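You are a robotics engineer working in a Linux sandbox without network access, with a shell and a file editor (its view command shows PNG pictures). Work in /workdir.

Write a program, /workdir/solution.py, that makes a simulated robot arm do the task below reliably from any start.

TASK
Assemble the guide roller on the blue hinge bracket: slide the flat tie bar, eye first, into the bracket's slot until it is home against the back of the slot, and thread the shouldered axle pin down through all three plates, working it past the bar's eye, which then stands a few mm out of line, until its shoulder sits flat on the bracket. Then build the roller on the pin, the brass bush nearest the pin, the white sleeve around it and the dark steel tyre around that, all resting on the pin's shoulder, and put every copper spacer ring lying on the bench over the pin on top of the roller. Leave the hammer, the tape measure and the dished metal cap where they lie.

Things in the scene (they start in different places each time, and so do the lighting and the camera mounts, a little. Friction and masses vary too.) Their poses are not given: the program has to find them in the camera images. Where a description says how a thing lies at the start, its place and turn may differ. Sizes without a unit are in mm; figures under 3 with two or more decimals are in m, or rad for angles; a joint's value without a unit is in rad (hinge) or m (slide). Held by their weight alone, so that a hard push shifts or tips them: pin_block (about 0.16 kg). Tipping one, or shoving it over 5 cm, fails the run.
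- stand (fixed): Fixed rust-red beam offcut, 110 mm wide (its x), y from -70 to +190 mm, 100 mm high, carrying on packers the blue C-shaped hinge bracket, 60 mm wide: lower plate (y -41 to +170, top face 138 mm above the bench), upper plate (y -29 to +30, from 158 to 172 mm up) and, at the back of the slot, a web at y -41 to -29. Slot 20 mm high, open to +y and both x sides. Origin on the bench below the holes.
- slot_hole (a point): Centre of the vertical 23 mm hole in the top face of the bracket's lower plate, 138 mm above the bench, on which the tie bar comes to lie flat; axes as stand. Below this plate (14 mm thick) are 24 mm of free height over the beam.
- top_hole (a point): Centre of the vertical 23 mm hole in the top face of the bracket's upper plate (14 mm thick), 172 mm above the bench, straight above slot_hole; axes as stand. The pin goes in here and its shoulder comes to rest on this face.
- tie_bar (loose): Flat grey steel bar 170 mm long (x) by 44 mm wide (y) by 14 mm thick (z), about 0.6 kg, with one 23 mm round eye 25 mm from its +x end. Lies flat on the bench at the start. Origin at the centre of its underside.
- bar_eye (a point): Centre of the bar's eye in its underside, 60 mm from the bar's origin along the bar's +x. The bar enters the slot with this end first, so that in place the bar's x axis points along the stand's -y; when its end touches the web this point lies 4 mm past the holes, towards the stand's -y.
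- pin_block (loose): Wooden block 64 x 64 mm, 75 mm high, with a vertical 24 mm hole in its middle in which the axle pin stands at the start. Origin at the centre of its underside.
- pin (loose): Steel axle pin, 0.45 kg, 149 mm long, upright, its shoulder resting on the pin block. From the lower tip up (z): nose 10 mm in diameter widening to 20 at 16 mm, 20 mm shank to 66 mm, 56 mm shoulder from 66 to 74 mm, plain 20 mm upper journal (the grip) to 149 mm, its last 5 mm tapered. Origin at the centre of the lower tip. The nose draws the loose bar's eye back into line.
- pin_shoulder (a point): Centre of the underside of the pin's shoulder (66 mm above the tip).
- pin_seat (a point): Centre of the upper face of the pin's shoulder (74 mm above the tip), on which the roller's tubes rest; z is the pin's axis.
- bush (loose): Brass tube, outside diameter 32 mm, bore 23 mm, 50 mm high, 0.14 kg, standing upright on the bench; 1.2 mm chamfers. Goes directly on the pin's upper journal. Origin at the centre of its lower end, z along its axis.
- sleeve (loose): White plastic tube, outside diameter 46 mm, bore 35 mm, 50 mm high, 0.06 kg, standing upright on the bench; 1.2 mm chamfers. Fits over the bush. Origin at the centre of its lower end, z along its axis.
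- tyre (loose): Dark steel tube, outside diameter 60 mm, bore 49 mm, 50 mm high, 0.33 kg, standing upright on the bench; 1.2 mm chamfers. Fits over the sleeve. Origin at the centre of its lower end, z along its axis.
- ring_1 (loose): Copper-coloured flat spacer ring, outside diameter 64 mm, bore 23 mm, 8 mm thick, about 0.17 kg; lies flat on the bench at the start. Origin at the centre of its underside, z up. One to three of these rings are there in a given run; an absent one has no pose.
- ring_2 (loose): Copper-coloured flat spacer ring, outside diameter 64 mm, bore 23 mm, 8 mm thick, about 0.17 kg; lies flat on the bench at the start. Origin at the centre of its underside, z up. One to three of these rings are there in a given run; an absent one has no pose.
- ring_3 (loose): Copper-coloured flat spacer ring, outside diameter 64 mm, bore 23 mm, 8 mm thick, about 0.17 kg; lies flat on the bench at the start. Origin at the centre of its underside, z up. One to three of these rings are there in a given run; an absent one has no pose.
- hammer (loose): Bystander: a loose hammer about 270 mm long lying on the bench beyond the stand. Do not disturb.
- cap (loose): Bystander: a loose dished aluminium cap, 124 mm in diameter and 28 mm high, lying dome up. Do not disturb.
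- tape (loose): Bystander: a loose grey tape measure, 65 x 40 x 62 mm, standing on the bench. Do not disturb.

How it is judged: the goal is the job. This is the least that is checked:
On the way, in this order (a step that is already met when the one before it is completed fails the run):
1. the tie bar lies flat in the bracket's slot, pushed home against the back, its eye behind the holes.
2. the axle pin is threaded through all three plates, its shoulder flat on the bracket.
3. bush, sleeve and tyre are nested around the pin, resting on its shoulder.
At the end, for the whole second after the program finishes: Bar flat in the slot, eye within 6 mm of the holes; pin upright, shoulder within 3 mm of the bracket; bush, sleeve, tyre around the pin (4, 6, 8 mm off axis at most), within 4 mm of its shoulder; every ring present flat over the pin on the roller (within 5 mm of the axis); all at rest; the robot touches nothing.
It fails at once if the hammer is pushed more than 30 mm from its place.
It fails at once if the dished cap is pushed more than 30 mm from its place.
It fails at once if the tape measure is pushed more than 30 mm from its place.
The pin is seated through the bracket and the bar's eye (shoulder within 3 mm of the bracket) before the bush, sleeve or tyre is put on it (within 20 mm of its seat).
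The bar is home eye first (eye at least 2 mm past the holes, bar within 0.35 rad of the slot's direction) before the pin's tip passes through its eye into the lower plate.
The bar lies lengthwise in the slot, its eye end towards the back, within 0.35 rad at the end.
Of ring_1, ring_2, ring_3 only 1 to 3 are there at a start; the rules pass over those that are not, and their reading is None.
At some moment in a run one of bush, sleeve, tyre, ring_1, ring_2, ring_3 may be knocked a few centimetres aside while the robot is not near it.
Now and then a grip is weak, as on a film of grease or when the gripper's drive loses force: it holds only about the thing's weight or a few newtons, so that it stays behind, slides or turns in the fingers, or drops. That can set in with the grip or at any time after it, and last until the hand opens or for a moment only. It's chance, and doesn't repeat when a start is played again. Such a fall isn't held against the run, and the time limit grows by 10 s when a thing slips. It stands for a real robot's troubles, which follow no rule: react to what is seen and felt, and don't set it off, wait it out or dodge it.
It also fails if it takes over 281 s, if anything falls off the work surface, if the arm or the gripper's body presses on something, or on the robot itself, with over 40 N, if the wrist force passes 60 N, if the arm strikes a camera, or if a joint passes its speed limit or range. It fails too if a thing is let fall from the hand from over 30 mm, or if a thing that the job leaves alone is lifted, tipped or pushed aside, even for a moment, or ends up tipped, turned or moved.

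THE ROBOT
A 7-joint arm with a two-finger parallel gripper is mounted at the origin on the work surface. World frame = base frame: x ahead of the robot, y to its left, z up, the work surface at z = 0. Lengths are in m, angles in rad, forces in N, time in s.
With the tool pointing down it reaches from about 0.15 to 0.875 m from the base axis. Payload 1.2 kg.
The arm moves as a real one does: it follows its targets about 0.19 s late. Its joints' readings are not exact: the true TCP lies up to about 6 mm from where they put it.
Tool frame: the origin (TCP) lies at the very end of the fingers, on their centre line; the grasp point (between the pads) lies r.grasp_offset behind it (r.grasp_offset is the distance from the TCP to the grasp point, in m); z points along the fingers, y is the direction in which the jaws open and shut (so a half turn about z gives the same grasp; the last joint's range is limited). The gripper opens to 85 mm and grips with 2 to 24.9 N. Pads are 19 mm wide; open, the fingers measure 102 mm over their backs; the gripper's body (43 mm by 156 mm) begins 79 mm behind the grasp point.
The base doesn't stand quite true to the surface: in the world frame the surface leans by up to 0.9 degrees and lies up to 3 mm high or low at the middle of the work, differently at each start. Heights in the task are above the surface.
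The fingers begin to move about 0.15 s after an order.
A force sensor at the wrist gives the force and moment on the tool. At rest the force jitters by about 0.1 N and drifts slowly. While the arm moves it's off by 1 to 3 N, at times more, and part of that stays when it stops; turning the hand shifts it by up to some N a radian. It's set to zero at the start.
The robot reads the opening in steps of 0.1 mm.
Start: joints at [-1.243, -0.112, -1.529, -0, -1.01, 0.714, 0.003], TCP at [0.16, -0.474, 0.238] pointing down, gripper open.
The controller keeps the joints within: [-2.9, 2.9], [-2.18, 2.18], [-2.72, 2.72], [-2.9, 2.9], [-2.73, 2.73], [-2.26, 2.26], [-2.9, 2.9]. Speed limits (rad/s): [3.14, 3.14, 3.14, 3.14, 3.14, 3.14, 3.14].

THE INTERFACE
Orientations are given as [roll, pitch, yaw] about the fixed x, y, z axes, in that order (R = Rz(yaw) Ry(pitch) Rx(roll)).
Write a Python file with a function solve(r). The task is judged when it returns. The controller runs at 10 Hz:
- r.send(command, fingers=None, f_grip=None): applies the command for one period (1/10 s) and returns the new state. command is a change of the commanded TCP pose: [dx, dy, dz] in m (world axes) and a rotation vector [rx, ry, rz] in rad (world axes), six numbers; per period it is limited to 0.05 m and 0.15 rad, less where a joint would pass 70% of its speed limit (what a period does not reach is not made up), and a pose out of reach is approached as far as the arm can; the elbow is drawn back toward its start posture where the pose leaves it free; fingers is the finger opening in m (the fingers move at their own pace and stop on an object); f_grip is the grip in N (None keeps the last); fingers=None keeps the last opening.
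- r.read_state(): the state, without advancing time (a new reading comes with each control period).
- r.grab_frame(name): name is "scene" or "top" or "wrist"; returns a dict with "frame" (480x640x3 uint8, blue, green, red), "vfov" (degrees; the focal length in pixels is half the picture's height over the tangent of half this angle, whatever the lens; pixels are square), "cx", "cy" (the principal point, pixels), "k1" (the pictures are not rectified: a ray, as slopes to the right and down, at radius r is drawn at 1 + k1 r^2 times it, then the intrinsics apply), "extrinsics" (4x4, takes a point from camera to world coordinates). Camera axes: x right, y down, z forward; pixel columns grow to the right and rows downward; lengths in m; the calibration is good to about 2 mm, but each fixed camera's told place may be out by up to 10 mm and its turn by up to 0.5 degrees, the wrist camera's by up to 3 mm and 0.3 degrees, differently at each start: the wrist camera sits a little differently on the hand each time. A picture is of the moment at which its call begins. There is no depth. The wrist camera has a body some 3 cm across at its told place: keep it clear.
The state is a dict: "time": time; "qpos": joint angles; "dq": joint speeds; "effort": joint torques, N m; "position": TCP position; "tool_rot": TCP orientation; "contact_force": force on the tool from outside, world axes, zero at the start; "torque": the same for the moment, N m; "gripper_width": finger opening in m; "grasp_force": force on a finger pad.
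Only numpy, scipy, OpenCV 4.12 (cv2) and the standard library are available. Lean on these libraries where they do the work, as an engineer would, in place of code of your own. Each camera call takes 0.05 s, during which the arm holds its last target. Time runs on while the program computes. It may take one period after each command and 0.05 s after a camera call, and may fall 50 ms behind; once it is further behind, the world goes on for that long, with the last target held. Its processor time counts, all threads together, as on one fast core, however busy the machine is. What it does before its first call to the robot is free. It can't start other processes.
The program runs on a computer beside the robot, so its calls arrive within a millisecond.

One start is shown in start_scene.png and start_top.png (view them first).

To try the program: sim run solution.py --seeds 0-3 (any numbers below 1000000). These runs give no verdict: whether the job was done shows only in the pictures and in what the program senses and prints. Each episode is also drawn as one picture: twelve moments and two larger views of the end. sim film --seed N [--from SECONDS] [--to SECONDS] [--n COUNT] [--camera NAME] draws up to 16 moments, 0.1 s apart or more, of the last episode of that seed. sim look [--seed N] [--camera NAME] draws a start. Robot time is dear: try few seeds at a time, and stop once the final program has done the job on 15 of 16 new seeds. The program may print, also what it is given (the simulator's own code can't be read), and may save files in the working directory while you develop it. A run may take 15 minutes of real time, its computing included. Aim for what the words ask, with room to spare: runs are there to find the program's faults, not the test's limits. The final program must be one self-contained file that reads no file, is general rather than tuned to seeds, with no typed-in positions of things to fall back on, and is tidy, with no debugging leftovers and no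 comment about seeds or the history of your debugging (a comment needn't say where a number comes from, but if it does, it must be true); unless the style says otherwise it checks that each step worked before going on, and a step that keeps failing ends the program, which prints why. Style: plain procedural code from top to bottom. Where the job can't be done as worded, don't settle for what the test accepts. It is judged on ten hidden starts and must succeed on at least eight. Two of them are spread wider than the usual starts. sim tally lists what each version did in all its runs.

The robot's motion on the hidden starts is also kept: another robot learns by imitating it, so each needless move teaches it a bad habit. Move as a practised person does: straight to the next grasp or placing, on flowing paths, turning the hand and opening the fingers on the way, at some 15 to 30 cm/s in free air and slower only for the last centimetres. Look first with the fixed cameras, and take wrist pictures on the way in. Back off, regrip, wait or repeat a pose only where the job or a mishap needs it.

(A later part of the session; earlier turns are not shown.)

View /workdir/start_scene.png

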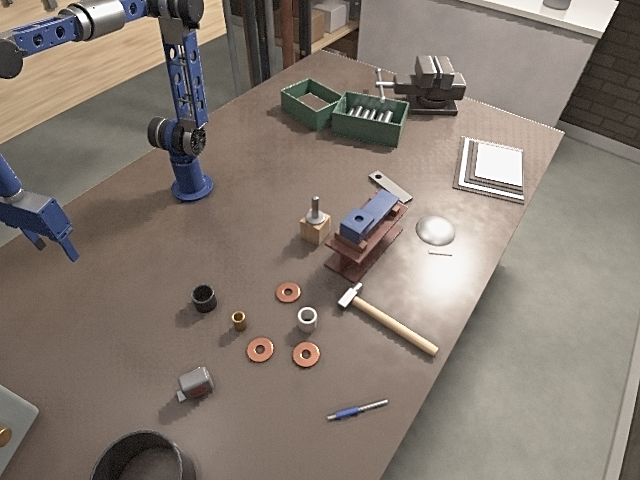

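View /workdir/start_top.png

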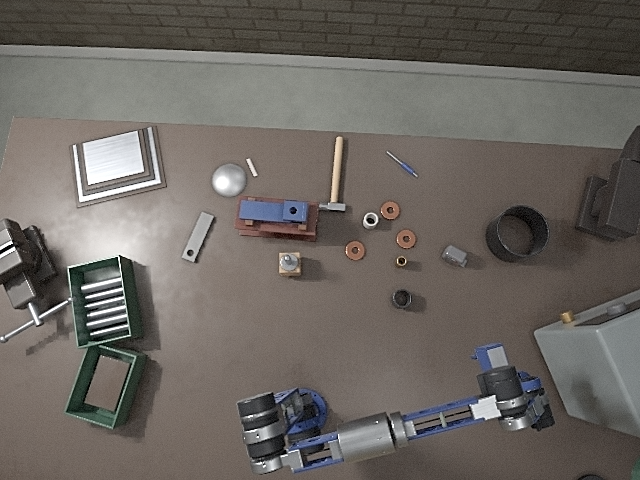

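```bash
cd /workdir; cat > p1.py <<'E'
"""Assemble the guide roller: tie bar, axle pin, bush, sleeve, tyre and spacer rings.

The fixed cameras find each thing roughly, the wrist camera fits its edges on the way in
and watches it in the fingers, and the wrist force tells when it is home.

A pose is [x, y, z, yaw, pitch] in m and rad. Outlines and hand sizes are written in mm.
The stand's own x axis is taken along the way the bar slides in.
"""
from types import SimpleNamespace

import cv2
import numpy as np
from scipy.ndimage import gaussian_filter1d
from scipy.spatial.transform import Rotation

PERIOD = 0.1
START_TCP = (0.16, -0.474, 0.238)      # the controller's first target
SPEED, TURN_RATE, ACCEL = 0.27, 1.2, 0.6
GRIP = 24.9
LAST_JOINT = 2.7                       # how far the hand is turned from straight ahead
TRIES = 4

PLATE_Z, BRACKET_Z, BLOCK_Z = 0.138, 0.172, 0.075
SHANK, SHOULDER, JOURNAL = 0.066, 0.008, 0.075
TUBE_HEIGHT, RING_HEIGHT = 0.050, 0.008
WIDTH = {"bar": 0.044, "pin": 0.020, "bush": 0.032, "sleeve": 0.046, "tyre": 0.060, "ring": 0.064}
# Height of the fingertips over a thing's origin when it is gripped (the pin's: under its shoulder).
GRIP_Z = {"bar": 0.003, "pin": 0.045, "bush": 0.022, "sleeve": 0.022, "tyre": 0.022, "ring": 0.001}
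TUBES = ("bush", "sleeve", "tyre")

MAP_STEP = 0.0025
MAP_X = np.arange(0.10, 0.84, MAP_STEP)
MAP_Y = np.arange(-0.60, 0.60, MAP_STEP)
UP = np.array([0.0, 0.0, 1.0])
FLIP = np.diag([1.0, -1.0, -1.0, 1.0])  # tool frame <-> hand frame, whose z points up


class Mishap(Exception):
    """A step went wrong and may be tried again."""


class GiveUp(Exception):
    """The job cannot go on."""


# ---------------------------------------------------------------- geometry

def wrap(angle):
    return (angle + np.pi) % (2 * np.pi) - np.pi


def rotation(yaw, pitch=0.0):
    c, s, cp, sp = np.cos(yaw), np.sin(yaw), np.cos(pitch), np.sin(pitch)
    return np.array([[c * cp, -s, c * sp], [s * cp, c, s * sp], [-sp, 0.0, cp]])


def heading(yaw):
    return np.array([np.cos(yaw), np.sin(yaw), 0.0])


def circle(radius, z, x=0.0, count=48):
    """Edge samples, each a point and its tangent."""
    a = np.linspace(0, 2 * np.pi, count, endpoint=False)
    points = np.c_[x + radius * np.cos(a), radius * np.sin(a), np.full(count, z)]
    return np.c_[points / 1000, -np.sin(a), np.cos(a), np.zeros(count)]


def polyline(corners, step):
    """Edge samples along straight lines from corner to corner."""
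    corners = np.array(corners, float)
    samples = []
    for p, q in zip(corners, corners[1:]):
        length = np.linalg.norm(q - p)
        points = np.linspace(p, q, int(length / step) + 2)[1:-1]
        samples.append(np.c_[points / 1000, np.tile((q - p) / length, (len(points), 1))])
    return np.vstack(samples)


def plate(x0, x1, half, z):
    """Three sides of a rectangle, open at x0."""
    return [(x0, -half, z), (x1, -half, z), (x1, half, z), (x0, half, z)]


def tube_rim(outside, bore):
    return np.vstack([circle(outside / 2 - 0.6, 49.4), circle(bore / 2 + 0.6, 49.4)])


EDGES = {
    "stand": np.vstack([polyline(plate(-30, 41, 30, 172) + [(-30, -30, 172)], 3),
                        circle(11.5, 172, count=32), polyline(plate(-45, -170, 30, 138), 5)]),
    "bar": np.vstack([polyline(plate(-85, 85, 22, 14) + [(-85, -22, 14)], 4), circle(11.5, 14, 60, 32)]),
    "bar_tail": polyline(plate(20, -85, 22, 14), 3),
    "pin": circle(28, 8, count=72),
    "bush": tube_rim(32, 23),
    "sleeve": tube_rim(46, 35),
    "tyre": tube_rim(60, 49),
    "ring": np.vstack([circle(32, 8, count=64), circle(11.5, 8, count=32)]),
}


# ---------------------------------------------------------------- pictures

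def project(shot, points):
    camera = shot["extrinsics"]
    local = (points - camera[:3, 3]) @ camera[:3, :3]
    slope = local[..., :2] / np.maximum(local[..., 2:], 1e-3)
    r2 = np.minimum((slope ** 2).sum(-1, keepdims=True), 2.0)
    focal = 240 / np.tan(np.radians(shot["vfov"]) / 2)
    return slope * (1 + shot["k1"] * r2) * focal + [shot["cx"], shot["cy"]]


def plan_view(shot, image, xs, ys, z):
    """The image redrawn on the level grid xs by ys at height z."""
    x, y = np.meshgrid(xs, ys, indexing="ij")
    pixels = project(shot, np.dstack([x, y, np.full_like(x, z)])).astype(np.float32)
    return cv2.remap(image, pixels, None, cv2.INTER_LINEAR, borderMode=cv2.BORDER_REPLICATE)


def fixed_shot(job, name):
    """A fixed camera's picture, with lightness, redness and yellowness relative to the bench."""
    shot = dict(job.r.grab_frame(name))
    small = cv2.resize(shot["frame"], None, fx=0.25, fy=0.25, interpolation=cv2.INTER_AREA)
    bench = cv2.resize(cv2.medianBlur(small, 21), (640, 480)).astype(np.float32)
    soft = cv2.GaussianBlur(shot["frame"].astype(np.float32), (0, 0), 0.6)
    mix = np.array([[1 / 3, 1 / 3, 1 / 3], [0, -1, 1], [-1, 1, 0]])
    shot["contrast"] = cv2.transform(cv2.log((soft + 5) / (bench + 5)), mix)
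    return shot


def wrist_shot(job):
    """A wrist picture, with the camera's place corrected and the hand's pose noted."""
    state = job.r.read_state()
    shot = dict(job.r.grab_frame("wrist"))
    tool = np.eye(4)
    tool[:3, :3] = Rotation.from_euler("xyz", state["tool_rot"]).as_matrix()
    tool[:3, 3] = state["position"]
    shot["hand"] = tool @ FLIP
    shot["extrinsics"] = np.array(shot["extrinsics"])
    shot["extrinsics"][:3, 3] += shot["hand"][:3, :3] @ job.camera_shift
    shot["width"] = state["gripper_width"]
    shot["soft"] = cv2.GaussianBlur(shot["frame"].astype(np.float32), (0, 0), 0.7)
    return shot


def in_hand_frame(shot):
    return dict(shot, extrinsics=np.linalg.inv(shot["hand"]) @ shot["extrinsics"], hand=np.eye(4))


# ---------------------------------------------------------------- finding things from afar

def band(layer, inner, outer, sectors=1):
    """Mean of a plan view over a ring (radii in mm) around every place, sector by sector."""
    cell = MAP_STEP * 1000
    n = int(outer / cell) + 1
    u, v = np.mgrid[-n:n + 1, -n:n + 1] * cell
    radius = np.hypot(u, v)
    weight = np.clip((outer - radius) / cell + 0.5, 0, 1)
    if inner:
        weight *= np.clip((radius - inner) / cell + 0.5, 0, 1)
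    sector = ((np.arctan2(v, u) / (2 * np.pi) + 0.5) * sectors).astype(int) % sectors
    kernels = [weight * (sector == k) for k in range(sectors)]
    means = [cv2.filter2D(layer, -1, (k / k.sum()).astype(np.float32)) for k in kernels]
    return means[0] if sectors == 1 else np.sort(means, axis=0)


def likeness(shot, kind, xs, ys):
    """How much each place looks like a round thing of this kind from above: about 1 if it does."""
    z = {"ring": RING_HEIGHT, "pin": BLOCK_Z + SHOULDER}.get(kind, TUBE_HEIGHT)
    light, red, yellow = cv2.split(plan_view(shot, shot["contrast"], xs, ys, z))
    if kind == "ring":
        cues = [(band(red, 14, 28, 4)[0] - band(red, 38, 44, 8)[-3]) / 0.18,
                (band(light, 15, 28) - band(light, 0, 8)) / 0.18, band(yellow, 14, 28, 4)[0] / 0.055]
    elif kind == "pin":
        cues = [(band(yellow, 30, 38, 4)[0] - band(yellow, 0, 22)) / 0.08,
                (band(red, 30, 38, 4)[0] - band(red, 0, 22)) / 0.08,
                (band(light, 0, 30) - band(light, 48, 56)) / 0.35, band(yellow, 30, 38) / 0.03]
    elif kind == "bush":
        cues = [(band(yellow, 0, 15) - band(yellow, 26, 32, 4)[-1]) / 0.2,
                (band(light, 11, 16, 4)[0] - band(light, 0, 8)) / 0.6]
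    elif kind == "sleeve":
        rim = band(light, 17.5, 22.5, 6)[0]
        cues = [(rim - band(light, 0, 12)) / 0.8, (rim - band(light, 32, 38, 8)[-2]) / 0.55,
                rim / 0.5, -band(red, 17, 23) / 0.06]
    else:
        bore, around = band(light, 10, 23, 8), band(light, 36, 42, 8)
        cues = [(around[2] - bore[-2]) / 0.4, -bore[-1] / 0.4,
                (band(light, 25, 30) - band(light, 17, 23)) / 0.12, 2 - 5 * abs(around[4]),
                2 - 8 * abs(band(yellow, 0, 28)), 2 - 8 * abs(band(red, 0, 28))]
    return np.minimum.reduce(cues)


def peaks(score, xs, ys, count):
    """The best places of a score map, as (score, [x, y])."""
    score, found = score.copy(), []
    for _ in range(count):
        _, best, _, (j, i) = cv2.minMaxLoc(score)
        found.append((best, np.array([xs[i], ys[j]])))
        cv2.circle(score, (j, i), 14, -9, -1)
    return found


def find_strip(hole_score, layer, length, half_width):
    """A flat strip with a hole near one end: (score, the hole's place, heading towards that end)."""
    angles = np.radians(np.arange(0.0, 360.0, 2.0))[:, None]
    along = -np.linspace(0.02, length, 14)

    def sample(hole, across):
        x = hole[0] + along * np.cos(angles) - across * np.sin(angles)
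        y = hole[1] + along * np.sin(angles) + across * np.cos(angles)
        cells = np.dstack([y - MAP_Y[0], x - MAP_X[0]]) / MAP_STEP
        return cv2.remap(layer, cells.astype(np.float32), None, cv2.INTER_LINEAR)

    found = []
    for score, hole in peaks(hole_score, MAP_X, MAP_Y, 8):
        steps = [sample(hole, side * (half_width - 0.006)) - sample(hole, side * (half_width + 0.006))
                 for side in (-1, 1)]
        fit = np.sort(np.hstack(steps), axis=1)[:, :20].mean(1)
        found.append((min(fit.max(), score), hole, angles[fit.argmax(), 0]))
    return max(found, key=lambda strip: strip[0])


def find_stand(top):
    light, red, yellow = cv2.split(plan_view(top, top["contrast"], MAP_X, MAP_Y, BRACKET_Z))
    blue = -red - yellow
    hole_score = np.minimum(band(light, 15, 25, 4)[0] - band(light, 0, 8), band(blue, 15, 25))
    score, hole, yaw = find_strip(hole_score, blue, 0.15, 0.030)
    if score < 0.1:
        raise GiveUp("the stand is not to be seen")
    return np.array([*hole, 0.0, yaw, 0.0])


def find_bar(top):
    light, red, _ = cv2.split(plan_view(top, top["contrast"], MAP_X, MAP_Y, 0.014))
    hole_score = band(light, 14, 20, 4)[0] - band(light, 0, 8)
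    score, eye, yaw = find_strip(hole_score, light - 2 * red, 0.135, 0.022)
    if score < 0.1:
        raise GiveUp("the tie bar is not to be seen")
    return np.array([*(eye - 0.060 * heading(yaw)[:2]), 0.0, yaw, 0.0])


def find_round(top, kind, near=None):
    """Likely places of round things of one kind, best first; all over the bench or near a place."""
    xs, ys = MAP_X, MAP_Y
    if near is not None:
        xs, ys = (c + np.arange(-0.12, 0.12, MAP_STEP) for c in near[:2])
    return [(score, xy) for score, xy in peaks(likeness(top, kind, xs, ys), xs, ys, 5) if score > 0.4]


def dark_from_the_side(scene, xy):
    """How much a place stands out as a dark lump in the scene camera."""
    xs, ys = (c + np.arange(-0.085, 0.085, MAP_STEP) for c in xy)
    light = plan_view(scene, scene["contrast"], xs, ys, TUBE_HEIGHT / 2)[..., 0].copy()
    lump = np.minimum(band(light, 48, 56, 8)[1], 0) - band(light, 0, 24)
    return lump[22:-22, 22:-22].max()


def find_clutter(top, known):
    """Places covered by bystanders: whatever is greyer or lighter than the bench and not a known thing."""
    xs, ys = MAP_X[::2], MAP_Y[::2]
    light, red, _ = cv2.split(plan_view(top, top["contrast"], xs, ys, 0.045))
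    mask = ((red < -0.06) | (light > 0.3)).astype(np.uint8)
    i, j = np.nonzero(cv2.morphologyEx(mask, cv2.MORPH_OPEN, np.ones((3, 3), np.uint8)))
    places = np.c_[xs[i], ys[j]]
    for kind, pose in known:
        local = (places - pose[:2]) @ rotation(pose[3])[:2, :2]
        if kind == "stand":
            mine = (abs(local[:, 0] + 0.06) < 0.15) & (abs(local[:, 1]) < 0.095)
        elif kind == "bar":
            mine = (abs(local[:, 0]) < 0.102) & (abs(local[:, 1]) < 0.039)
        else:
            mine = np.hypot(*local.T) < (0.06 if kind == "pin" else WIDTH[kind] / 2 + 0.016)
        places = places[~mine]
    return places


# ---------------------------------------------------------------- measuring with the wrist camera

def hidden_by_hand(shot, points, load):
    """Which points lie behind the fingers, or behind a load (half length, half width, top, bottom)."""
    turn, origin = shot["hand"][:3, :3], shot["hand"][:3, 3]
    points, eye = (points - origin) @ turn, (shot["extrinsics"][:3, 3] - origin) @ turn

    def crossing(heights):
        share = (heights[:, None] - eye[2]) / np.minimum(points[:, 2] - eye[2], -1e-3)
        return share < 1, *(abs(eye[k] + share * (points[:, k] - eye[k])) for k in (0, 1))

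    heights = np.linspace(0, 0.07, 9)
    flare = 0.35 * np.maximum(heights[:, None] - 0.02, 0)
    before, x, y = crossing(heights)
    y = y - shot["width"] / 2
    hidden = (before & (x < 0.012 + flare / 2) & (y > -0.0015) & (y < 0.011 + flare)).any(0)
    if load is not None:
        before, x, y = crossing(np.linspace(load[2], load[3], 6))
        hidden |= (before & (x < load[0] + 0.002) & (y < load[1] + 0.002)).any(0)
    return hidden


def in_picture(pixels):
    """Inside the wrist picture and above the gripper's body, which fills its foot."""
    return (pixels > 8).all(-1) & (pixels < [632, 412]).all(-1)


def search_edges(shot, edges, pose, reach):
    """The level shifts of a pose, up to reach, that lay its top edges on the picture's; best first."""
    cell = 0.001
    edges = edges[abs(edges[:, 2] - edges[0, 2]) < 0.002]
    turn = rotation(pose[3])
    cells = np.rint((edges[:, :3] @ turn.T)[:, :2] / cell).astype(int)
    half, n = abs(cells).max(0) + 1, int(reach / cell)
    xs, ys = (pose[k] + cell * np.arange(-half[k] - n, half[k] + n + 1) for k in (0, 1))
    view = plan_view(shot, shot["soft"], xs, ys, pose[2] + edges[0, 2])
    gx, gy = cv2.Sobel(view, -1, 0, 1), cv2.Sobel(view, -1, 1, 0)
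    xx, yy, xy = (gx * gx).sum(2), (gy * gy).sum(2), (gx * gy).sum(2)
    cos2, sin2 = (cv2.GaussianBlur(v / (xx + yy + 80 ** 2), (0, 0), 0.8) for v in (yy - xx, -2 * xy))
    score = np.zeros((2 * n + 1, 2 * n + 1), np.float32)
    for (i, j), (tx, ty, _) in zip(cells + half, (edges[:, 3:] @ turn.T).tolist()):
        window = np.s_[i:i + 2 * n + 1, j:j + 2 * n + 1]
        score += (tx * tx - ty * ty) * cos2[window] + 2 * tx * ty * sin2[window]
    found = peaks(score / len(cells), xs[half[0]:], ys[half[1]:], 3)
    return [np.array([*place, *pose[2:]]) for value, place in found if value > 0.3]


def fit_edges(shot, edges, pose, free, reaches=(5, 3, 2), load=None, fingers=True):
    """Adjust the free entries of a pose until its edges lie on the picture's.

    Returns the pose and the share of its visible edge samples that agree with the picture.
    """
    def placed(p):
        return edges[:, :3] @ rotation(p[3], p[4]).T + p[:3]

    pose, free = np.array(pose, float), list(free)
    for reach in reaches:
        points = placed(pose)
        pixels = project(shot, points)
        seen = in_picture(pixels)
        if fingers:
            seen &= ~hidden_by_hand(shot, points, load)
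        if seen.mean() < 0.35:
            return pose, 0.0
        along = project(shot, points + 1e-4 * edges[:, 3:] @ rotation(pose[3], pose[4]).T) - pixels
        normal = along[:, ::-1] * [1, -1] / (np.linalg.norm(along, axis=1, keepdims=True) + 1e-12)
        jacobian = np.array([((project(shot, placed(pose + 1e-4 * np.eye(5)[k])) - pixels) * normal).sum(1)
                             for k in free]).T[seen] / 1e-4

        # The strongest colour step near each sample, across its edge.
        offsets = np.arange(-reach - 1.5, reach + 1.6, 0.5)
        across = pixels[seen, None] + offsets[:, None] * normal[seen, None]
        colours = cv2.remap(shot["soft"], across.astype(np.float32), None, cv2.INTER_LINEAR)
        slope = np.linalg.norm(colours[:, 4:] - colours[:, :-4], axis=2)
        before, here, after, offsets = slope[:, :-2], slope[:, 1:-1], slope[:, 2:], offsets[3:-3]
        crest = np.where((here >= before) & (here >= after), here, 0) * np.exp(-0.5 * (offsets / reach) ** 2)
        best = np.arange(len(crest)), crest.argmax(1)
        bend = np.minimum((before - 2 * here + after)[best], -1e-6)
        miss = offsets[best[1]] + 0.25 * np.clip((before - after)[best] / bend, -1, 1)
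        strength = np.clip((crest[best] - 6) / 20, 0, 1)

        step = np.zeros(len(free))
        for scale in reach / np.array([2, 3, 4, 4]):
            weighted = jacobian.T * (strength / (1 + ((miss - jacobian @ step) / scale) ** 2))
            step = np.linalg.solve(weighted @ jacobian + 10 * np.eye(len(free)), weighted @ miss)
        pose[free] += step
    return pose, float(((abs(miss - jacobian @ step) < 1.2) & (strength > 0.2)).mean())


def has_colour(shot, kind, pose):
    """Whether the rim at this pose has the colour of a round part of this kind."""
    if kind not in TUBES and kind != "ring":
        return True
    rim = circle(22, 8) if kind == "ring" else circle(WIDTH[kind] * 500 - 2.5, 50)
    pixels = project(shot, rim[None, :, :3] + pose[:3]).astype(np.float32)
    blue, green, red = np.median(cv2.remap(shot["soft"], pixels, None, cv2.INTER_LINEAR)[0], axis=0) + 5
    bench = np.median(shot["soft"][:400:16, ::16, 1])
    return {"ring": red > 1.12 * green and red > 1.3 * blue, "bush": green > 1.15 * blue,
            "sleeve": green > bench and red < 1.3 * blue, "tyre": red < 1.3 * blue}[kind]


def measure(shot, kind, pose, reach, load=None):
    """The pose of a thing lying within reach of the given one, or None if the picture does not show it."""
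    edges = EDGES[kind]
    if in_picture(project(shot, edges[:, :3] @ rotation(pose[3]).T + pose[:3])).mean() < 0.75:
        return None
    free = {"stand": (0, 1, 2, 3), "bar": (0, 1, 2, 3), "ring": (0, 1, 2), "pin": (0, 1, 2)}.get(kind, (0, 1))
    for guess in search_edges(shot, edges, pose, reach):
        found, agreement = fit_edges(shot, edges, guess, free, (7, 4, 3, 2), load)
        if (agreement > (0.4 if kind in TUBES else 0.55) and abs(found[2] - pose[2]) < 0.02
                and has_colour(shot, kind, found)):
            return found
    return None


def calibrate_wrist_camera(job):
    """Find how the wrist camera sits on the hand from where it sees the two open pads."""
    shot = in_hand_frame(wrist_shot(job))
    half = shot["width"] * 500
    pads = []
    for side in (-1, 1):
        face, back = side * half, side * (half + 2.8)
        corners = [(-8.5, back, 3.7), (-8.5, face, 3.7), (8.5, face, 3.7), (8.5, face, 28.7), (8.5, back, 28.7)]
        pads += [polyline(corners[:2], 0.9), polyline(corners[1:4], 1.6), polyline(corners[3:], 0.9)]
    pads = np.vstack(pads)
    fits = [fit_edges(shot, pads, [x, y, 0, 0, 0], (0, 1, 2), (6, 4, 3, 2), fingers=False)
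            for x in (-0.001, 0.002) for y in (-0.002, 0.002)]
    pose, agreement = max(fits, key=lambda fit: fit[1])
    if agreement > 0.6 and abs(pose[:3]).max() < 0.006:
        job.camera_shift = -pose[:3]


def bench_height(job, xy):
    """The bench's height here, from a plane through the things measured so far."""
    samples = np.array(list(job.heights.values())).reshape(-1, 4)
    rows = np.c_[np.ones(len(samples)), samples[:, :2] - xy[:2]] / samples[:, 3:]
    rows = np.vstack([rows, np.diag([1 / 0.01, 1 / 0.012, 1 / 0.012])])
    return np.linalg.lstsq(rows, np.r_[samples[:, 2] / samples[:, 3], 0, 0, 0], rcond=None)[0][0]


def look_at(job, shot, thing, load=None):
    """Update a thing's pose from a wrist picture, if it shows there."""
    guess = thing.pose.copy()
    raised = BLOCK_Z if thing.kind == "pin" else 0.0
    if thing.on_bench and (thing.kind in TUBES or not thing.seen):
        guess[2] = bench_height(job, guess) + raised
    found = measure(shot, thing.kind, guess, 0.012 if thing.seen else 0.05, load)
    if found is None:
        return
    for other in job.things:
        if other is not thing and other.kind == thing.kind and np.hypot(*(other.pose - found)[:2]) < 0.025:
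            return
    distance = np.linalg.norm(found[:3] + EDGES[thing.kind][0, 2] * UP - shot["extrinsics"][:3, 3])
    if thing.seen and distance > thing.distance + 0.04:
        return
    found[3] = thing.pose[3] + wrap(found[3] - thing.pose[3])
    thing.pose, thing.distance, thing.seen = found, min(distance, thing.distance) if thing.seen else distance, True
    if thing.on_bench and thing.kind not in TUBES:
        error = 0.0005 + distance ** 2 * (0.01 if thing.kind in ("stand", "bar") else 0.02)
        job.heights[id(thing)] = (*found[:2], found[2] - raised, error)
E
cat > p2.py <<'E'


# ---------------------------------------------------------------- keeping clear

def box_points(pose, x0, x1, half, top):
    """Points 10 mm apart or closer over the top of a box (mm) standing at a pose."""
    x, y = np.meshgrid(np.linspace(x0, x1, int((x1 - x0) / 10) + 2), np.linspace(-half, half, int(half / 5) + 2))
    return np.c_[x.ravel(), y.ravel(), np.full(x.size, top)] / 1000 @ rotation(pose[3]).T + pose[:3]


def obstacles(job, apart_from=None):
    """Points on the tops of everything that stands on the bench."""
    stand = job.stand.pose
    points = [np.c_[job.clutter + job.top_shift, np.full(len(job.clutter), 0.065)],
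              box_points(stand, -190, 70, 55, 124), box_points(stand, -170, 41, 30, 152),
              box_points(stand, -30, 41, 30, 172), circle(45, 75)[:, :3] + job.block[:3]]
    for thing in job.things:
        if thing is apart_from or thing is job.held:
            continue
        if thing.kind == "bar":
            points.append(box_points(thing.pose, -85, 85, 22, 14))
        elif thing.kind == "pin":
            points += [circle(10, 83)[::4, :3] + thing.pose[:3], circle(28, 8)[::2, :3] + thing.pose[:3]]
        else:
            points.append(circle(WIDTH[thing.kind] * 500, 8 if thing.kind == "ring" else 50)[::2, :3] + thing.pose[:3])
    return np.vstack(points)


def hand_boxes(opening):
    """Fingertips, fingers, body, camera and wrist: centre x, y, half sizes x, y, height over the TCP."""
    half = opening * 500
    return np.array([(0, 0, 10, half + 9, 0), (0, 0, 14, half + 22, 28), (0, 0, 24, 78, 78),
                     (-65, -16, 22, 18, 130), (0, 0, 50, 50, 150)]) / 1000


def box_gaps(boxes, xy, yaw, points):
    """Level distance of every point from every box of a hand at this place and yaw."""
    local = (points[:, :2] - xy) @ rotation(yaw)[:2, :2]
    outside = abs(local - boxes[:, None, :2]) - boxes[:, None, 2:4]
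    return np.linalg.norm(np.maximum(outside, 0), axis=2) + np.minimum(outside.max(2), 0)


def twist(xy, yaw):
    """How far the last joint is turned when the hand has this yaw at this place."""
    return yaw - np.pi - np.arctan2(xy[1], xy[0])


def roomy_yaw(job, thing, opening):
    """The yaw nearest the present one at which the hand has room to grip a round thing."""
    tcp = thing.pose[:3] + GRIP_Z[thing.kind] * UP
    points = obstacles(job, thing)
    points = points[np.hypot(*(points[:, :2] - tcp[:2]).T) < 0.14]
    boxes = hand_boxes(opening)
    tall = points[:, 2] > tcp[2] + boxes[:, 4:] - 0.006

    def cost(yaw):
        room = np.min(box_gaps(boxes, tcp[:2], yaw, points)[tall], initial=0.02)
        return abs(yaw - job.yaw) + 250 * (0.02 - room)

    yaws = job.yaw + np.radians(np.arange(-200, 201, 8))
    return min((yaw for yaw in yaws if max(abs(twist(p, yaw)) for p in (tcp, job.stand.pose)) < LAST_JOINT), key=cost)


def route(job, goal, yaw, rise, drop, target):
    """Corners [x, y, z, yaw] of the shortest way that rises, clears everything, and drops to the goal."""
    start, end = np.r_[job.tcp, job.yaw], np.r_[goal, yaw]
    boxes = hand_boxes(job.opening if job.held is None else WIDTH[job.held.kind])
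    if job.held is not None:
        half_length, half_width, _, bottom = load_box(job)
        boxes = np.vstack([boxes, (0, 0, half_length, half_width, bottom)])
    points = obstacles(job, target)
    low, high = np.minimum(start, end)[:2] - 0.13, np.maximum(start, end)[:2] + 0.13
    points = points[((points[:, :2] > low) & (points[:, :2] < high)).all(1)]
    way = np.linspace(start, end, 25)
    for corner in way:
        close = points[abs(points[:, :2] - corner[:2]).max(1) < 0.13]
        near = box_gaps(boxes, corner[:2], corner[3], close) < 0.02
        corner[2] = np.max((close[:, 2] - boxes[:, 4:])[near], initial=0.0) + 0.022
    way[0, 2], way[-1, 2] = max(way[0, 2], start[2] + rise), max(way[-1, 2], end[2] + drop)
    corners, i = [start, way[0]], 0
    while i < len(way) - 1:
        i += 1 + np.argmax((way[i + 1:, 2] - way[i, 2]) / np.arange(1, len(way) - i))
        corners.append(way[i])
    return np.array(corners + [end])


# ---------------------------------------------------------------- moving

def command(job, tcp, yaw=None):
    """Send the arm towards a pose for one period, and make sure that the load is still there."""
    step = np.clip(tcp - job.tcp, -0.045, 0.045)
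    turn = 0.0 if yaw is None else np.clip(yaw - job.yaw, -0.145, 0.145)
    job.state = job.r.send([*step, 0.0, 0.0, turn], fingers=job.opening, f_grip=GRIP)
    job.tcp, job.yaw = job.tcp + step, job.yaw + turn
    if job.held is not None and job.state["gripper_width"] < WIDTH[job.held.kind] - 0.006:
        raise Mishap(f"the {job.held.kind} slipped out of the fingers")


def wait(job, periods):
    for _ in range(periods):
        command(job, job.tcp)


def time_path(corners, end_speed):
    """Round off the corners and time the path: (times, samples [x, y, z, yaw])."""
    spacing = 0.002
    lengths = np.linalg.norm(np.diff(corners, axis=0) * [1, 1, 1, 0.1], axis=1) + 1e-9
    marks = np.r_[0, np.cumsum(lengths)]
    even = np.linspace(0, marks[-1], int(marks[-1] / spacing) + 4)
    path = np.array([np.interp(even, marks, column) for column in corners.T]).T
    path = np.pad(path, ((30, 30), (0, 0)), mode="reflect", reflect_type="odd")
    path = gaussian_filter1d(path, 6, axis=0)[30:-30]
    ds = even[1]
    slope = np.gradient(path, ds, axis=0)
    bend = np.linalg.norm(np.gradient(slope[:, :3], ds, axis=0), axis=1)
    speed = 1 / np.maximum.reduce([np.linalg.norm(slope[:, :3], axis=1) / SPEED, abs(slope[:, 3]) / TURN_RATE,
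                                   np.sqrt(bend / (1.5 * ACCEL)), np.full(len(path), 2.0)])
    speed[0], speed[-1] = 0.0, end_speed
    for i in range(1, len(speed)):
        speed[i] = min(speed[i], np.sqrt(speed[i - 1] ** 2 + 2 * ACCEL * ds))
    for i in range(len(speed) - 2, -1, -1):
        speed[i] = min(speed[i], np.sqrt(speed[i + 1] ** 2 + ACCEL * ds))
    return np.r_[0, np.cumsum(2 * ds / (speed[1:] + speed[:-1]))], path


def travel(job, aim, rise, drop, look, target=None, end_speed=0.0, opening=None):
    """Go to aim(), an [x, y, z, yaw] that may improve as look(shot) is shown pictures on the way.

    The fingers take their opening once clear of the start. The hand does not drop onto a target
    that the wrist camera has not found.
    """
    planned, start = aim(), job.tcp.copy()
    release, job.opening = job.opening, job.opening if opening is None else opening
    times, path = time_path(route(job, planned[:3], planned[3], rise, drop, target), end_speed)
    job.opening = release
    away = np.hypot(*(path[:, :2] - start[:2]).T)
    steer = np.clip(away / (0.6 * away[-1]), 0, 1) if away[-1] > 0.02 else np.ones(len(path))
    rest_force = job.state["contact_force"]
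    shift, clock, ticks = np.zeros(4), 0.0, 0
    while clock < times[-1] or abs(aim() - planned - shift)[:3].max() > 0.001:
        before = job.r.read_state()["time"]
        if ticks % 3 == 1:
            look(wrist_shot(job))
        clock += PERIOD + min(job.r.read_state()["time"] - before, 0.05)
        shift += np.clip(0.6 * (aim() - planned - shift), -0.012, 0.012)
        pose = np.array([np.interp(clock, times, column) for column in path.T])
        if target is not None and not target.seen and np.linalg.norm(pose[:3] - planned[:3]) < 0.7 * drop:
            raise Mishap(f"the {target.kind} is not where it was expected")
        if opening is not None and np.interp(clock, times, away) > min(0.02, 0.5 * away[-1]):
            job.opening = opening
        pose += shift * np.interp(clock, times, steer)
        command(job, pose[:3], pose[3])
        if np.linalg.norm(job.state["contact_force"] - rest_force) > 18:
            command(job, job.state["position"] + 0.005 * UP)
            raise Mishap("the hand ran into something")
        ticks += 1


def feed(job, direction, goal, limit, careful=None, tolerance=0.003):
    """Push along a direction, yielding sideways, until something resists with the limit force.

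    It slows near the goal, and near the careful place where one thing enters another.
    Returns how far short of the goal the hand stopped.
    """
    rest_force = job.state["contact_force"]
    while True:
        position, force = job.state["position"], job.state["contact_force"] - rest_force
        resistance, short = -force @ direction, (goal - position) @ direction
        if resistance > (min(limit, 5.0) if short < tolerance else limit):
            command(job, job.tcp - max((job.tcp - position) @ direction, 0) * direction)
            return short
        ahead = (goal - job.tcp) @ direction
        if ahead < -0.007:
            return short
        speed = np.clip(3.5 * (ahead - 0.001), 0.012, 0.09)
        if careful is not None:
            entry = (careful - job.tcp) @ direction
            speed = min(speed, 0.03 + 5 * max(entry - 0.003, -entry - 0.010, 0))
        if resistance > 5:
            speed = min(speed, 0.015)
        sideways = force + resistance * direction
        sideways *= max(1 - 2.5 / (np.linalg.norm(sideways) + 1e-9), 0)
        command(job, job.tcp + speed * PERIOD * direction + np.clip(0.0001 * sideways, -0.001, 0.001))


# ---------------------------------------------------------------- gripping

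def load_box(job):
    """The held thing's half length, half width, top and bottom in the hand frame."""
    kind, z = job.held.kind, job.grip[2]
    if kind == "bar":
        return 0.085 + abs(job.grip[0]), 0.022, z + 0.014, z - 0.085 * abs(np.sin(job.grip[4]))
    if kind == "pin":
        return 0.028, 0.028, z + SHOULDER, z - SHANK
    return WIDTH[kind] / 2, WIDTH[kind] / 2, z + (RING_HEIGHT if kind == "ring" else TUBE_HEIGHT), z


def fit_in_hand(job, shot, pose, free, reaches):
    kind = job.held.kind
    journal = (0.01, 0.01, pose[2] + SHOULDER + JOURNAL, pose[2] + 0.012) if kind == "pin" else None
    return fit_edges(in_hand_frame(shot), EDGES[kind], pose, free, reaches, journal)


def watch_grip(job, shot):
    """Follow the held thing if it slides or turns in the fingers."""
    kind = job.held.kind
    free = {"bar": (0, 2, 4), "ring": (2, 4), "pin": (0, 2)}.get(kind, (2,))
    pose, agreement = fit_in_hand(job, shot, job.grip, free, (8, 4, 2))
    if agreement > 0.4:
        job.grip = pose


def grip(job, thing):
    """Close the fingers on a thing and measure how it sits in them."""
    job.opening = 0.0
    for _ in range(15):
        before = job.state["gripper_width"]
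        wait(job, 1)
        if job.state["grasp_force"] > 1 and abs(job.state["gripper_width"] - before) < 0.0003:
            break
    if abs(job.state["gripper_width"] - WIDTH[thing.kind]) > 0.004:
        raise Mishap(f"the fingers did not close on the {thing.kind}")
    shot = wrist_shot(job)
    offset = (thing.pose[:3] - shot["hand"][:3, 3]) @ shot["hand"][:3, :3]
    job.held = thing
    job.grip = np.array([offset[0], 0.0, offset[2], np.pi * round((thing.pose[3] - job.yaw) / np.pi), 0.0])
    pose, agreement = fit_in_hand(job, shot, job.grip, (0, 1), (6, 3, 2))
    if agreement > 0.4:
        job.grip = pose


def let_go(job, pose=None):
    """Open the fingers just clear of the held thing, which is now at this pose."""
    thing, job.held = job.held, None
    thing.pose, thing.on_bench, thing.seen = pose, False, False
    job.opening = min(WIDTH[thing.kind] + 0.016, 0.085)
    for _ in range(10):
        wait(job, 1)
        if job.state["gripper_width"] > WIDTH[thing.kind] + 0.002:
            break


def held_pose(job):
    """Where the held thing is now."""
    return np.r_[job.state["position"] + rotation(job.yaw) @ job.grip[:3], job.yaw + job.grip[3], 0.0]


def tcp_for(job, place, yaw):
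    """Where the TCP must be, at this yaw, for the held thing's origin to be at a place."""
    return place[:3] - rotation(yaw) @ (job.grip[:3] * [1, 0, 1])


def pick_up(job, thing, yaw, also=()):
    """Go to a thing and grip it, looking at it, and at the others named, on the way."""
    def aim():
        if thing.kind == "bar":
            return np.r_[thing.pose[:3] - 0.0035 * heading(thing.pose[3]) + GRIP_Z["bar"] * UP, yaw + thing.pose[3] - first_yaw]
        return np.r_[thing.pose[:3] + GRIP_Z[thing.kind] * UP, yaw]

    def look(shot):
        for each in (thing, *also):
            look_at(job, shot, each)

    first_yaw, thing.seen = thing.pose[3], False
    travel(job, aim, job.way_out, 0.075, look, thing, opening=min(WIDTH[thing.kind] + 0.022, 0.085))
    grip(job, thing)


# ---------------------------------------------------------------- the job

def new_thing(kind, pose):
    return SimpleNamespace(kind=kind, pose=np.array(pose, float), seen=False, distance=np.inf, on_bench=True)


def survey(job):
    """Find everything with the fixed cameras."""
    top, scene = fixed_shot(job, "top"), fixed_shot(job, "scene")
    job.stand, job.bar = new_thing("stand", find_stand(top)), new_thing("bar", find_bar(top))
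    job.things = [job.bar]
    eye = job.bar.pose[:2] + 0.06 * heading(job.bar.pose[3])[:2]
    for kind in ("pin", *TUBES, "ring"):
        found = [(score, xy) for score, xy in find_round(top, kind) if np.hypot(*(xy - eye)) > 0.04]
        if kind == "tyre":
            found.sort(key=lambda place: -min(place[0], 1.0) - dark_from_the_side(scene, place[1]))
        found = [place for place in found if place[0] > 0.6][:3] if kind == "ring" else found[:1]
        if not found:
            raise GiveUp(f"no {kind} is to be seen")
        job.things += [new_thing(kind, [*xy, BLOCK_Z * (kind == "pin"), 0, 0]) for _, xy in found]
    job.pin = job.things[1]
    job.block = job.pin.pose[:3] * [1, 1, 0]
    job.clutter = find_clutter(top, [(thing.kind, thing.pose) for thing in (job.stand, *job.things)])


def fit_bar(job):
    """Slide the tie bar into the slot until it is home."""
    stand, bar = job.stand, job.bar
    options = [(bar.pose[3] + np.pi * k, stand.pose[3] + np.pi * (k + 2 * turns))
               for k in range(-2, 4) for turns in range(-2, 3)]
    options = [(a, b) for a, b in options
               if max(abs(twist(bar.pose, a)), abs(twist(stand.pose, b))) < LAST_JOINT]
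    yaw, last_yaw = min(options, key=lambda o: 0.5 * abs(o[0] - job.yaw) + abs(o[1] - o[0]) + 0.5 * abs(twist(stand.pose, o[1])))
    turned = last_yaw - stand.pose[3]
    pick_up(job, bar, yaw, [stand, job.pin, *(t for t in job.things if t.kind == "ring")])

    def on_plate(back):
        """The TCP with the bar lying on the lower plate this far short of home."""
        place = stand.pose[:3] + PLATE_Z * UP - (0.056 + back) * heading(stand.pose[3])
        return tcp_for(job, place, stand.pose[3] + turned)

    def look(shot):
        watch_grip(job, shot)
        look_at(job, shot, stand, load_box(job))

    travel(job, lambda: np.r_[on_plate(0.072) + 0.008 * UP, stand.pose[3] + turned], 0.04, 0.03, look, end_speed=0.02)
    if not stand.seen:
        raise Mishap("the wrist camera did not find the bracket")
    print("down", feed(job, -UP, on_plate(0.072), 9.0, tolerance=0))
    command(job, job.tcp + 0.002 * UP)
    wait(job, 1)
    short = feed(job, heading(stand.pose[3]), on_plate(0), 12.0, careful=on_plate(0.059))
    print("home", short)
    if abs(short) > 0.003:
        raise Mishap("the bar did not slide home")
    print("down", feed(job, -UP, job.tcp - 0.002 * UP, 4.0))
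    let_go(job, held_pose(job))
    job.way_out = 0.05


def fit_pin(job):
    """Thread the pin through the plates and the bar's eye."""
    stand, pin = job.stand, job.pin
    pick_up(job, pin, roomy_yaw(job, pin, 0.042), [stand])
    yaw = job.yaw

    def over_hole(height):
        return tcp_for(job, stand.pose[:3] + (BRACKET_Z + height) * UP, yaw)

    def look(shot):
        watch_grip(job, shot)

    travel(job, lambda: np.r_[over_hole(SHANK + 0.002), yaw], SHANK + 0.02, 0.025, look, end_speed=0.03)
    short = feed(job, -UP, over_hole(0), 22.0, careful=over_hole(SHANK - 0.026))
    print("pin", short)
    if abs(short) > 0.003:
        raise Mishap("the pin did not go down")
    let_go(job, held_pose(job))
    print(pin.pose, stand.pose)
    job.way_out = 0.05


def fit_part(job, thing, height):
    """Put a tube or a ring over the pin, this high above its shoulder."""
    pin = job.pin
    if thing.kind in TUBES:
        thing.pose[2] = bench_height(job, thing.pose)
    pick_up(job, thing, roomy_yaw(job, thing, min(WIDTH[thing.kind] + 0.022, 0.085)), [pin] if thing.kind == "bush" else [])
    yaw = job.yaw

    def over_seat(height):
        return tcp_for(job, pin.pose[:3] + (SHOULDER + height) * UP, yaw)

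    travel(job, lambda: np.r_[over_seat(JOURNAL + 0.004), yaw], 0.04, 0.025, lambda shot: watch_grip(job, shot), end_speed=0.03)
    entry = TUBE_HEIGHT if thing.kind in ("sleeve", "tyre") else JOURNAL - 0.002
    short = feed(job, -UP, over_seat(height), 9.0, careful=over_seat(entry))
    print(thing.kind, short, pin.pose, job.grip)
    if abs(short) > 0.004:
        raise Mishap(f"the {thing.kind} did not go down")
    let_go(job, held_pose(job))
    job.way_out = pin.pose[2] + SHOULDER + JOURNAL + 0.015 - job.tcp[2]


def solve(r):
    state = r.read_state()
    job = SimpleNamespace(r=r, state=state, tcp=np.array(START_TCP), yaw=state["tool_rot"][2], opening=0.085,
                          held=None, grip=None, way_out=0.0, camera_shift=np.zeros(3), top_shift=np.zeros(2), heights={})
    try:
        calibrate_wrist_camera(job)
        survey(job)
        fit_bar(job)
        fit_pin(job)
        for tube in job.things[2:5]:
            fit_part(job, tube, 0.0)
        for k, ring in enumerate(job.things[5:]):
            fit_part(job, ring, TUBE_HEIGHT + k * RING_HEIGHT)
        travel(job, lambda: np.r_[job.tcp0, job.yaw], 0, 0, lambda shot: None) if not setattr(job, 'tcp0', job.tcp + 0.06 * UP) else 0
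    except (GiveUp, Mishap) as why:
        print("Stopped:", why)
E
cat > wrap.py <<'E'


# ---- development recorder
import pickle as _pk, os as _os, traceback as _tb
_solve=solve
class _Rec:
    def __init__(s,r): s.r=r; s.grasp_offset=r.grasp_offset; s.log=[]; s.shots=[]; s.cmd=np.array([*START_TCP,0.]); s.notes=[]
    def read_state(s): return s.r.read_state()
    def send(s,c,fingers=None,f_grip=None):
        if 'HOOK' in globals(): c,fingers,f_grip=HOOK(s,c,fingers,f_grip)
        st=s.r.send(c,fingers=fingers,f_grip=f_grip); s.cmd=s.cmd+[c[0],c[1],c[2],c[5]]; s.log.append((s.cmd,fingers,st)); return st
    def grab_frame(s,n):
        st=s.r.read_state(); f=s.r.grab_frame(n); s.shots.append((n,st,dict(f))); return f
def _spy(name):
    f=globals()[name]
    def g(*a,**k):
        o=f(*a,**k)
        if name=='measure':
            if o is not None: _R.notes.append((_R.read_state()['time'],a[1],np.round(o*1000,1)))
        else: _R.notes.append((_R.read_state()['time'],'hand',np.round(o[0]*1000,1),round(o[1],2)))
        return o
    globals()[name]=g
_spy('measure');_spy('fit_in_hand')
def solve(r):
    global _R
    _R=R=_Rec(r); np.set_printoptions(precision=4,suppress=True)
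    try: _solve(R)
    except Exception: _tb.print_exc()
    k=int(abs([f for n,_,f in R.shots if n=='top'][0]['extrinsics'][0,3])*1e7)
    print('KEY',k,'T',R.read_state()['time'])
    for n,st,f in R.shots: f['frame']=cv2.imencode('.jpg',f['frame'],[1,95])[1]
    _pk.dump((R.log,R.shots,R.notes),open('/workdir/d/run_%d.pkl'%k,'wb'))
E
cat > go.sh <<'E'
#!/bin/bash
# usage: go.sh seeds [extra file]
cat p1.py p2.py > solution.py; cat solution.py wrap.py $2 > dev.py
sim run dev.py --seeds $1 > o.txt; cat o.txt
python3 - <<'P'
import re,os
for b in open('o.txt').read().split('\nseed '):
    m=re.match(r'(?:seed )?(\d+):.*?KEY (\d+)',b,re.S)
    if m and os.path.exists(f'd/run_{m[2]}.pkl'): os.rename(f'd/run_{m[2]}.pkl',f'd/r{m[1]}.pkl')
P
E
chmod +x go.sh; cat p1.py p2.py > solution.py
cat > t_survey.py <<'E'
import sys,time,pickle,numpy as np,cv2
from solution import *
import glob,re
np.set_printoptions(precision=1,suppress=True,linewidth=200)
tiles=[]
for sd in sorted(int(re.findall(r'\d+',p)[0]) for p in glob.glob('d/s*.pkl')):
    s,fr=pickle.load(open(f'd/s{sd}.pkl','rb'))
    r=SimpleNamespace(read_state=lambda:s,grab_frame=lambda n:fr[n])
    job=SimpleNamespace(r=r,camera_shift=np.zeros(3));t=time.process_time()
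    calibrate_wrist_camera(job);survey(job);t=time.process_time()-t
    top=fixed_shot(job,'top');sc=fixed_shot(job,'scene')
    print(sd,job.camera_shift*1000,'%.2f'%t,[round(a,2) for a,_ in find_round(top,'ring')],[(round(a,2),round(float(dark_from_the_side(sc,b)),2)) for a,b in find_round(top,'tyre')][:4])
    im=fr['top']['frame'].copy()
    for q in project(top,np.c_[job.clutter,np.full(len(job.clutter),.045)]).astype(int): cv2.circle(im,tuple(q),0,(255,0,255))
    for th in job.things+[job.stand]: cv2.putText(im,th.kind[:2],tuple(project(top,th.pose[:3]).astype(int)+[8,0]),0,.4,(0,255,0))
    tiles.append(im[110:370,130:510])
tiles=tiles[-24:]
cv2.imwrite('m.png',np.vstack([np.hstack(tiles[i*4:i*4+4]) for i in range(6)]))
E
python3 t_survey.py
```

View /workdir/m.png

```text
0 [-1.7 -0.6  0.2] 0.80 [0.97, 0.91, 0.88] [(0.91, 0.57), (0.87, 0.38), (0.75, 0.08), (0.59, 0.25)]
1 [-1.7  2.3  0.1] 0.76 [0.92, 0.86, 0.53] [(1.24, 0.98), (0.82, 0.01), (0.73, 0.56), (0.72, 0.55)]
2 [-2.8 -0.2  1. ] 0.75 [0.95, 0.92] [(1.14, 1.0), (0.78, 0.23), (0.72, 0.47), (0.53, 0.24)]
3 [-0.2  0.2 -1.2] 0.75 [0.93, 0.89, 0.86] [(1.47, 0.55), (1.17, 0.89), (1.12, 0.16), (0.74, 0.23)]
4 [0.2 0.2 2.5] 0.76 [0.81, 0.78] [(0.81, 0.66), (0.75, -0.02), (0.69, 0.09), (0.62, 0.48)]
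5 [ 1.6 -0.4  1.9] 0.78 [0.86, 0.82] [(1.34, 0.9), (0.93, 0.12), (0.87, 0.09), (0.86, 0.11)]
6 [-0.4 -0.7 -2.1] 0.76 [0.79, 0.77, 0.74] [(1.01, 0.68), (0.76, 0.49), (0.56, 0.2), (0.5, 0.36)]
7 [-0.6  1.1 -0.3] 0.77 [0.89, 0.85] [(1.12, 0.69), (0.73, 0.04), (0.71, 0.03), (0.7, 0.35)]
8 [-1.2  1.4 -0.3] 0.78 [1.0, 0.96, 0.94] [(1.46, 0.57), (1.44, 0.47), (0.85, 0.14), (0.7, 0.22)]
9 [-0.5 -0.9  0.2] 0.77 [0.83, 0.82, 0.79] [(1.46, 0.98), (0.71, 0.0), (0.67, 0.23), (0.65, 0.44)]
10 [-1.9  2.3  1.9] 0.75 [0.85, 0.83] [(0.84, 0.6), (0.7, 0.51), (0.68, -0.0), (0.68, 0.22)]
11 [-2.7 -0.5  1.4] 0.79 [0.91, 0.83] [(1.28, 0.88), (0.72, 0.12), (0.64, 0.01), (0.62, 0.33)]
12 [ 0.4  0.6 -1.2] 0.77 [1.03, 0.99, 0.96] [(1.22, 0.92), (0.65, 0.33), (0.64, 0.05), (0.63, 0.2)]
13 [-0.6 -1.2 -0.6] 0.75 [0.96, 0.94, 0.94] [(0.91, 0.96), (0.69, 0.15), (0.68, 0.33), (0.51, 0.01)]
14 [-1.7 -0.4  0.5] 0.76 [0.92, 0.89] [(1.17, 0.53), (0.74, 0.29), (0.74, 0.11), (0.68, 0.09)]
15 [-0.2  3.  -1.2] 0.76 [0.87, 0.83] [(0.77, 0.07), (0.72, 0.01), (0.68, 0.84), (0.54, 0.11)]
16 [-2.2  0.8 -0.8] 0.78 [1.02, 0.98, 0.94] [(1.73, 1.05), (1.6, 0.42), (1.32, 0.2), (1.19, 0.13)]
17 [ 1.3  0.8 -1.4] 0.76 [0.82, 0.82] [(0.86, 0.93), (0.79, 0.2), (0.49, -0.02), (0.48, 0.24)]
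18 [-2.2 -0.1 -1.6] 0.73 [0.94, 0.9] [(0.93, 0.69), (0.6, 0.05), (0.53, 0.16), (0.51, 0.24)]
19 [-1.2  1.8  0.8] 0.76 [1.05, 1.02] [(0.79, 0.85), (0.7, 0.5), (0.65, 0.21), (0.62, 0.3)]
20 [-0.3  0.2 -0.6] 0.76 [0.85] [(1.07, 0.18), (0.83, 0.07), (0.82, 0.84), (0.73, 0.15)]
21 [ 0.6  0.3 -0.5] 0.76 [0.84, 0.81] [(0.91, 0.87), (0.56, 0.42), (0.55, 0.12), (0.53, 0.05)]
22 [-1.3 -0.2  1.4] 0.76 [0.89] [(1.1, 0.34), (0.69, 0.12), (0.64, 0.41), (0.6, 0.29)]
23 [-1.   0.1 -2.1] 0.76 [0.95, 0.89, 0.88] [(1.18, 0.74), (1.17, 0.45), (1.05, 0.11), (0.62, -0.02)]
```

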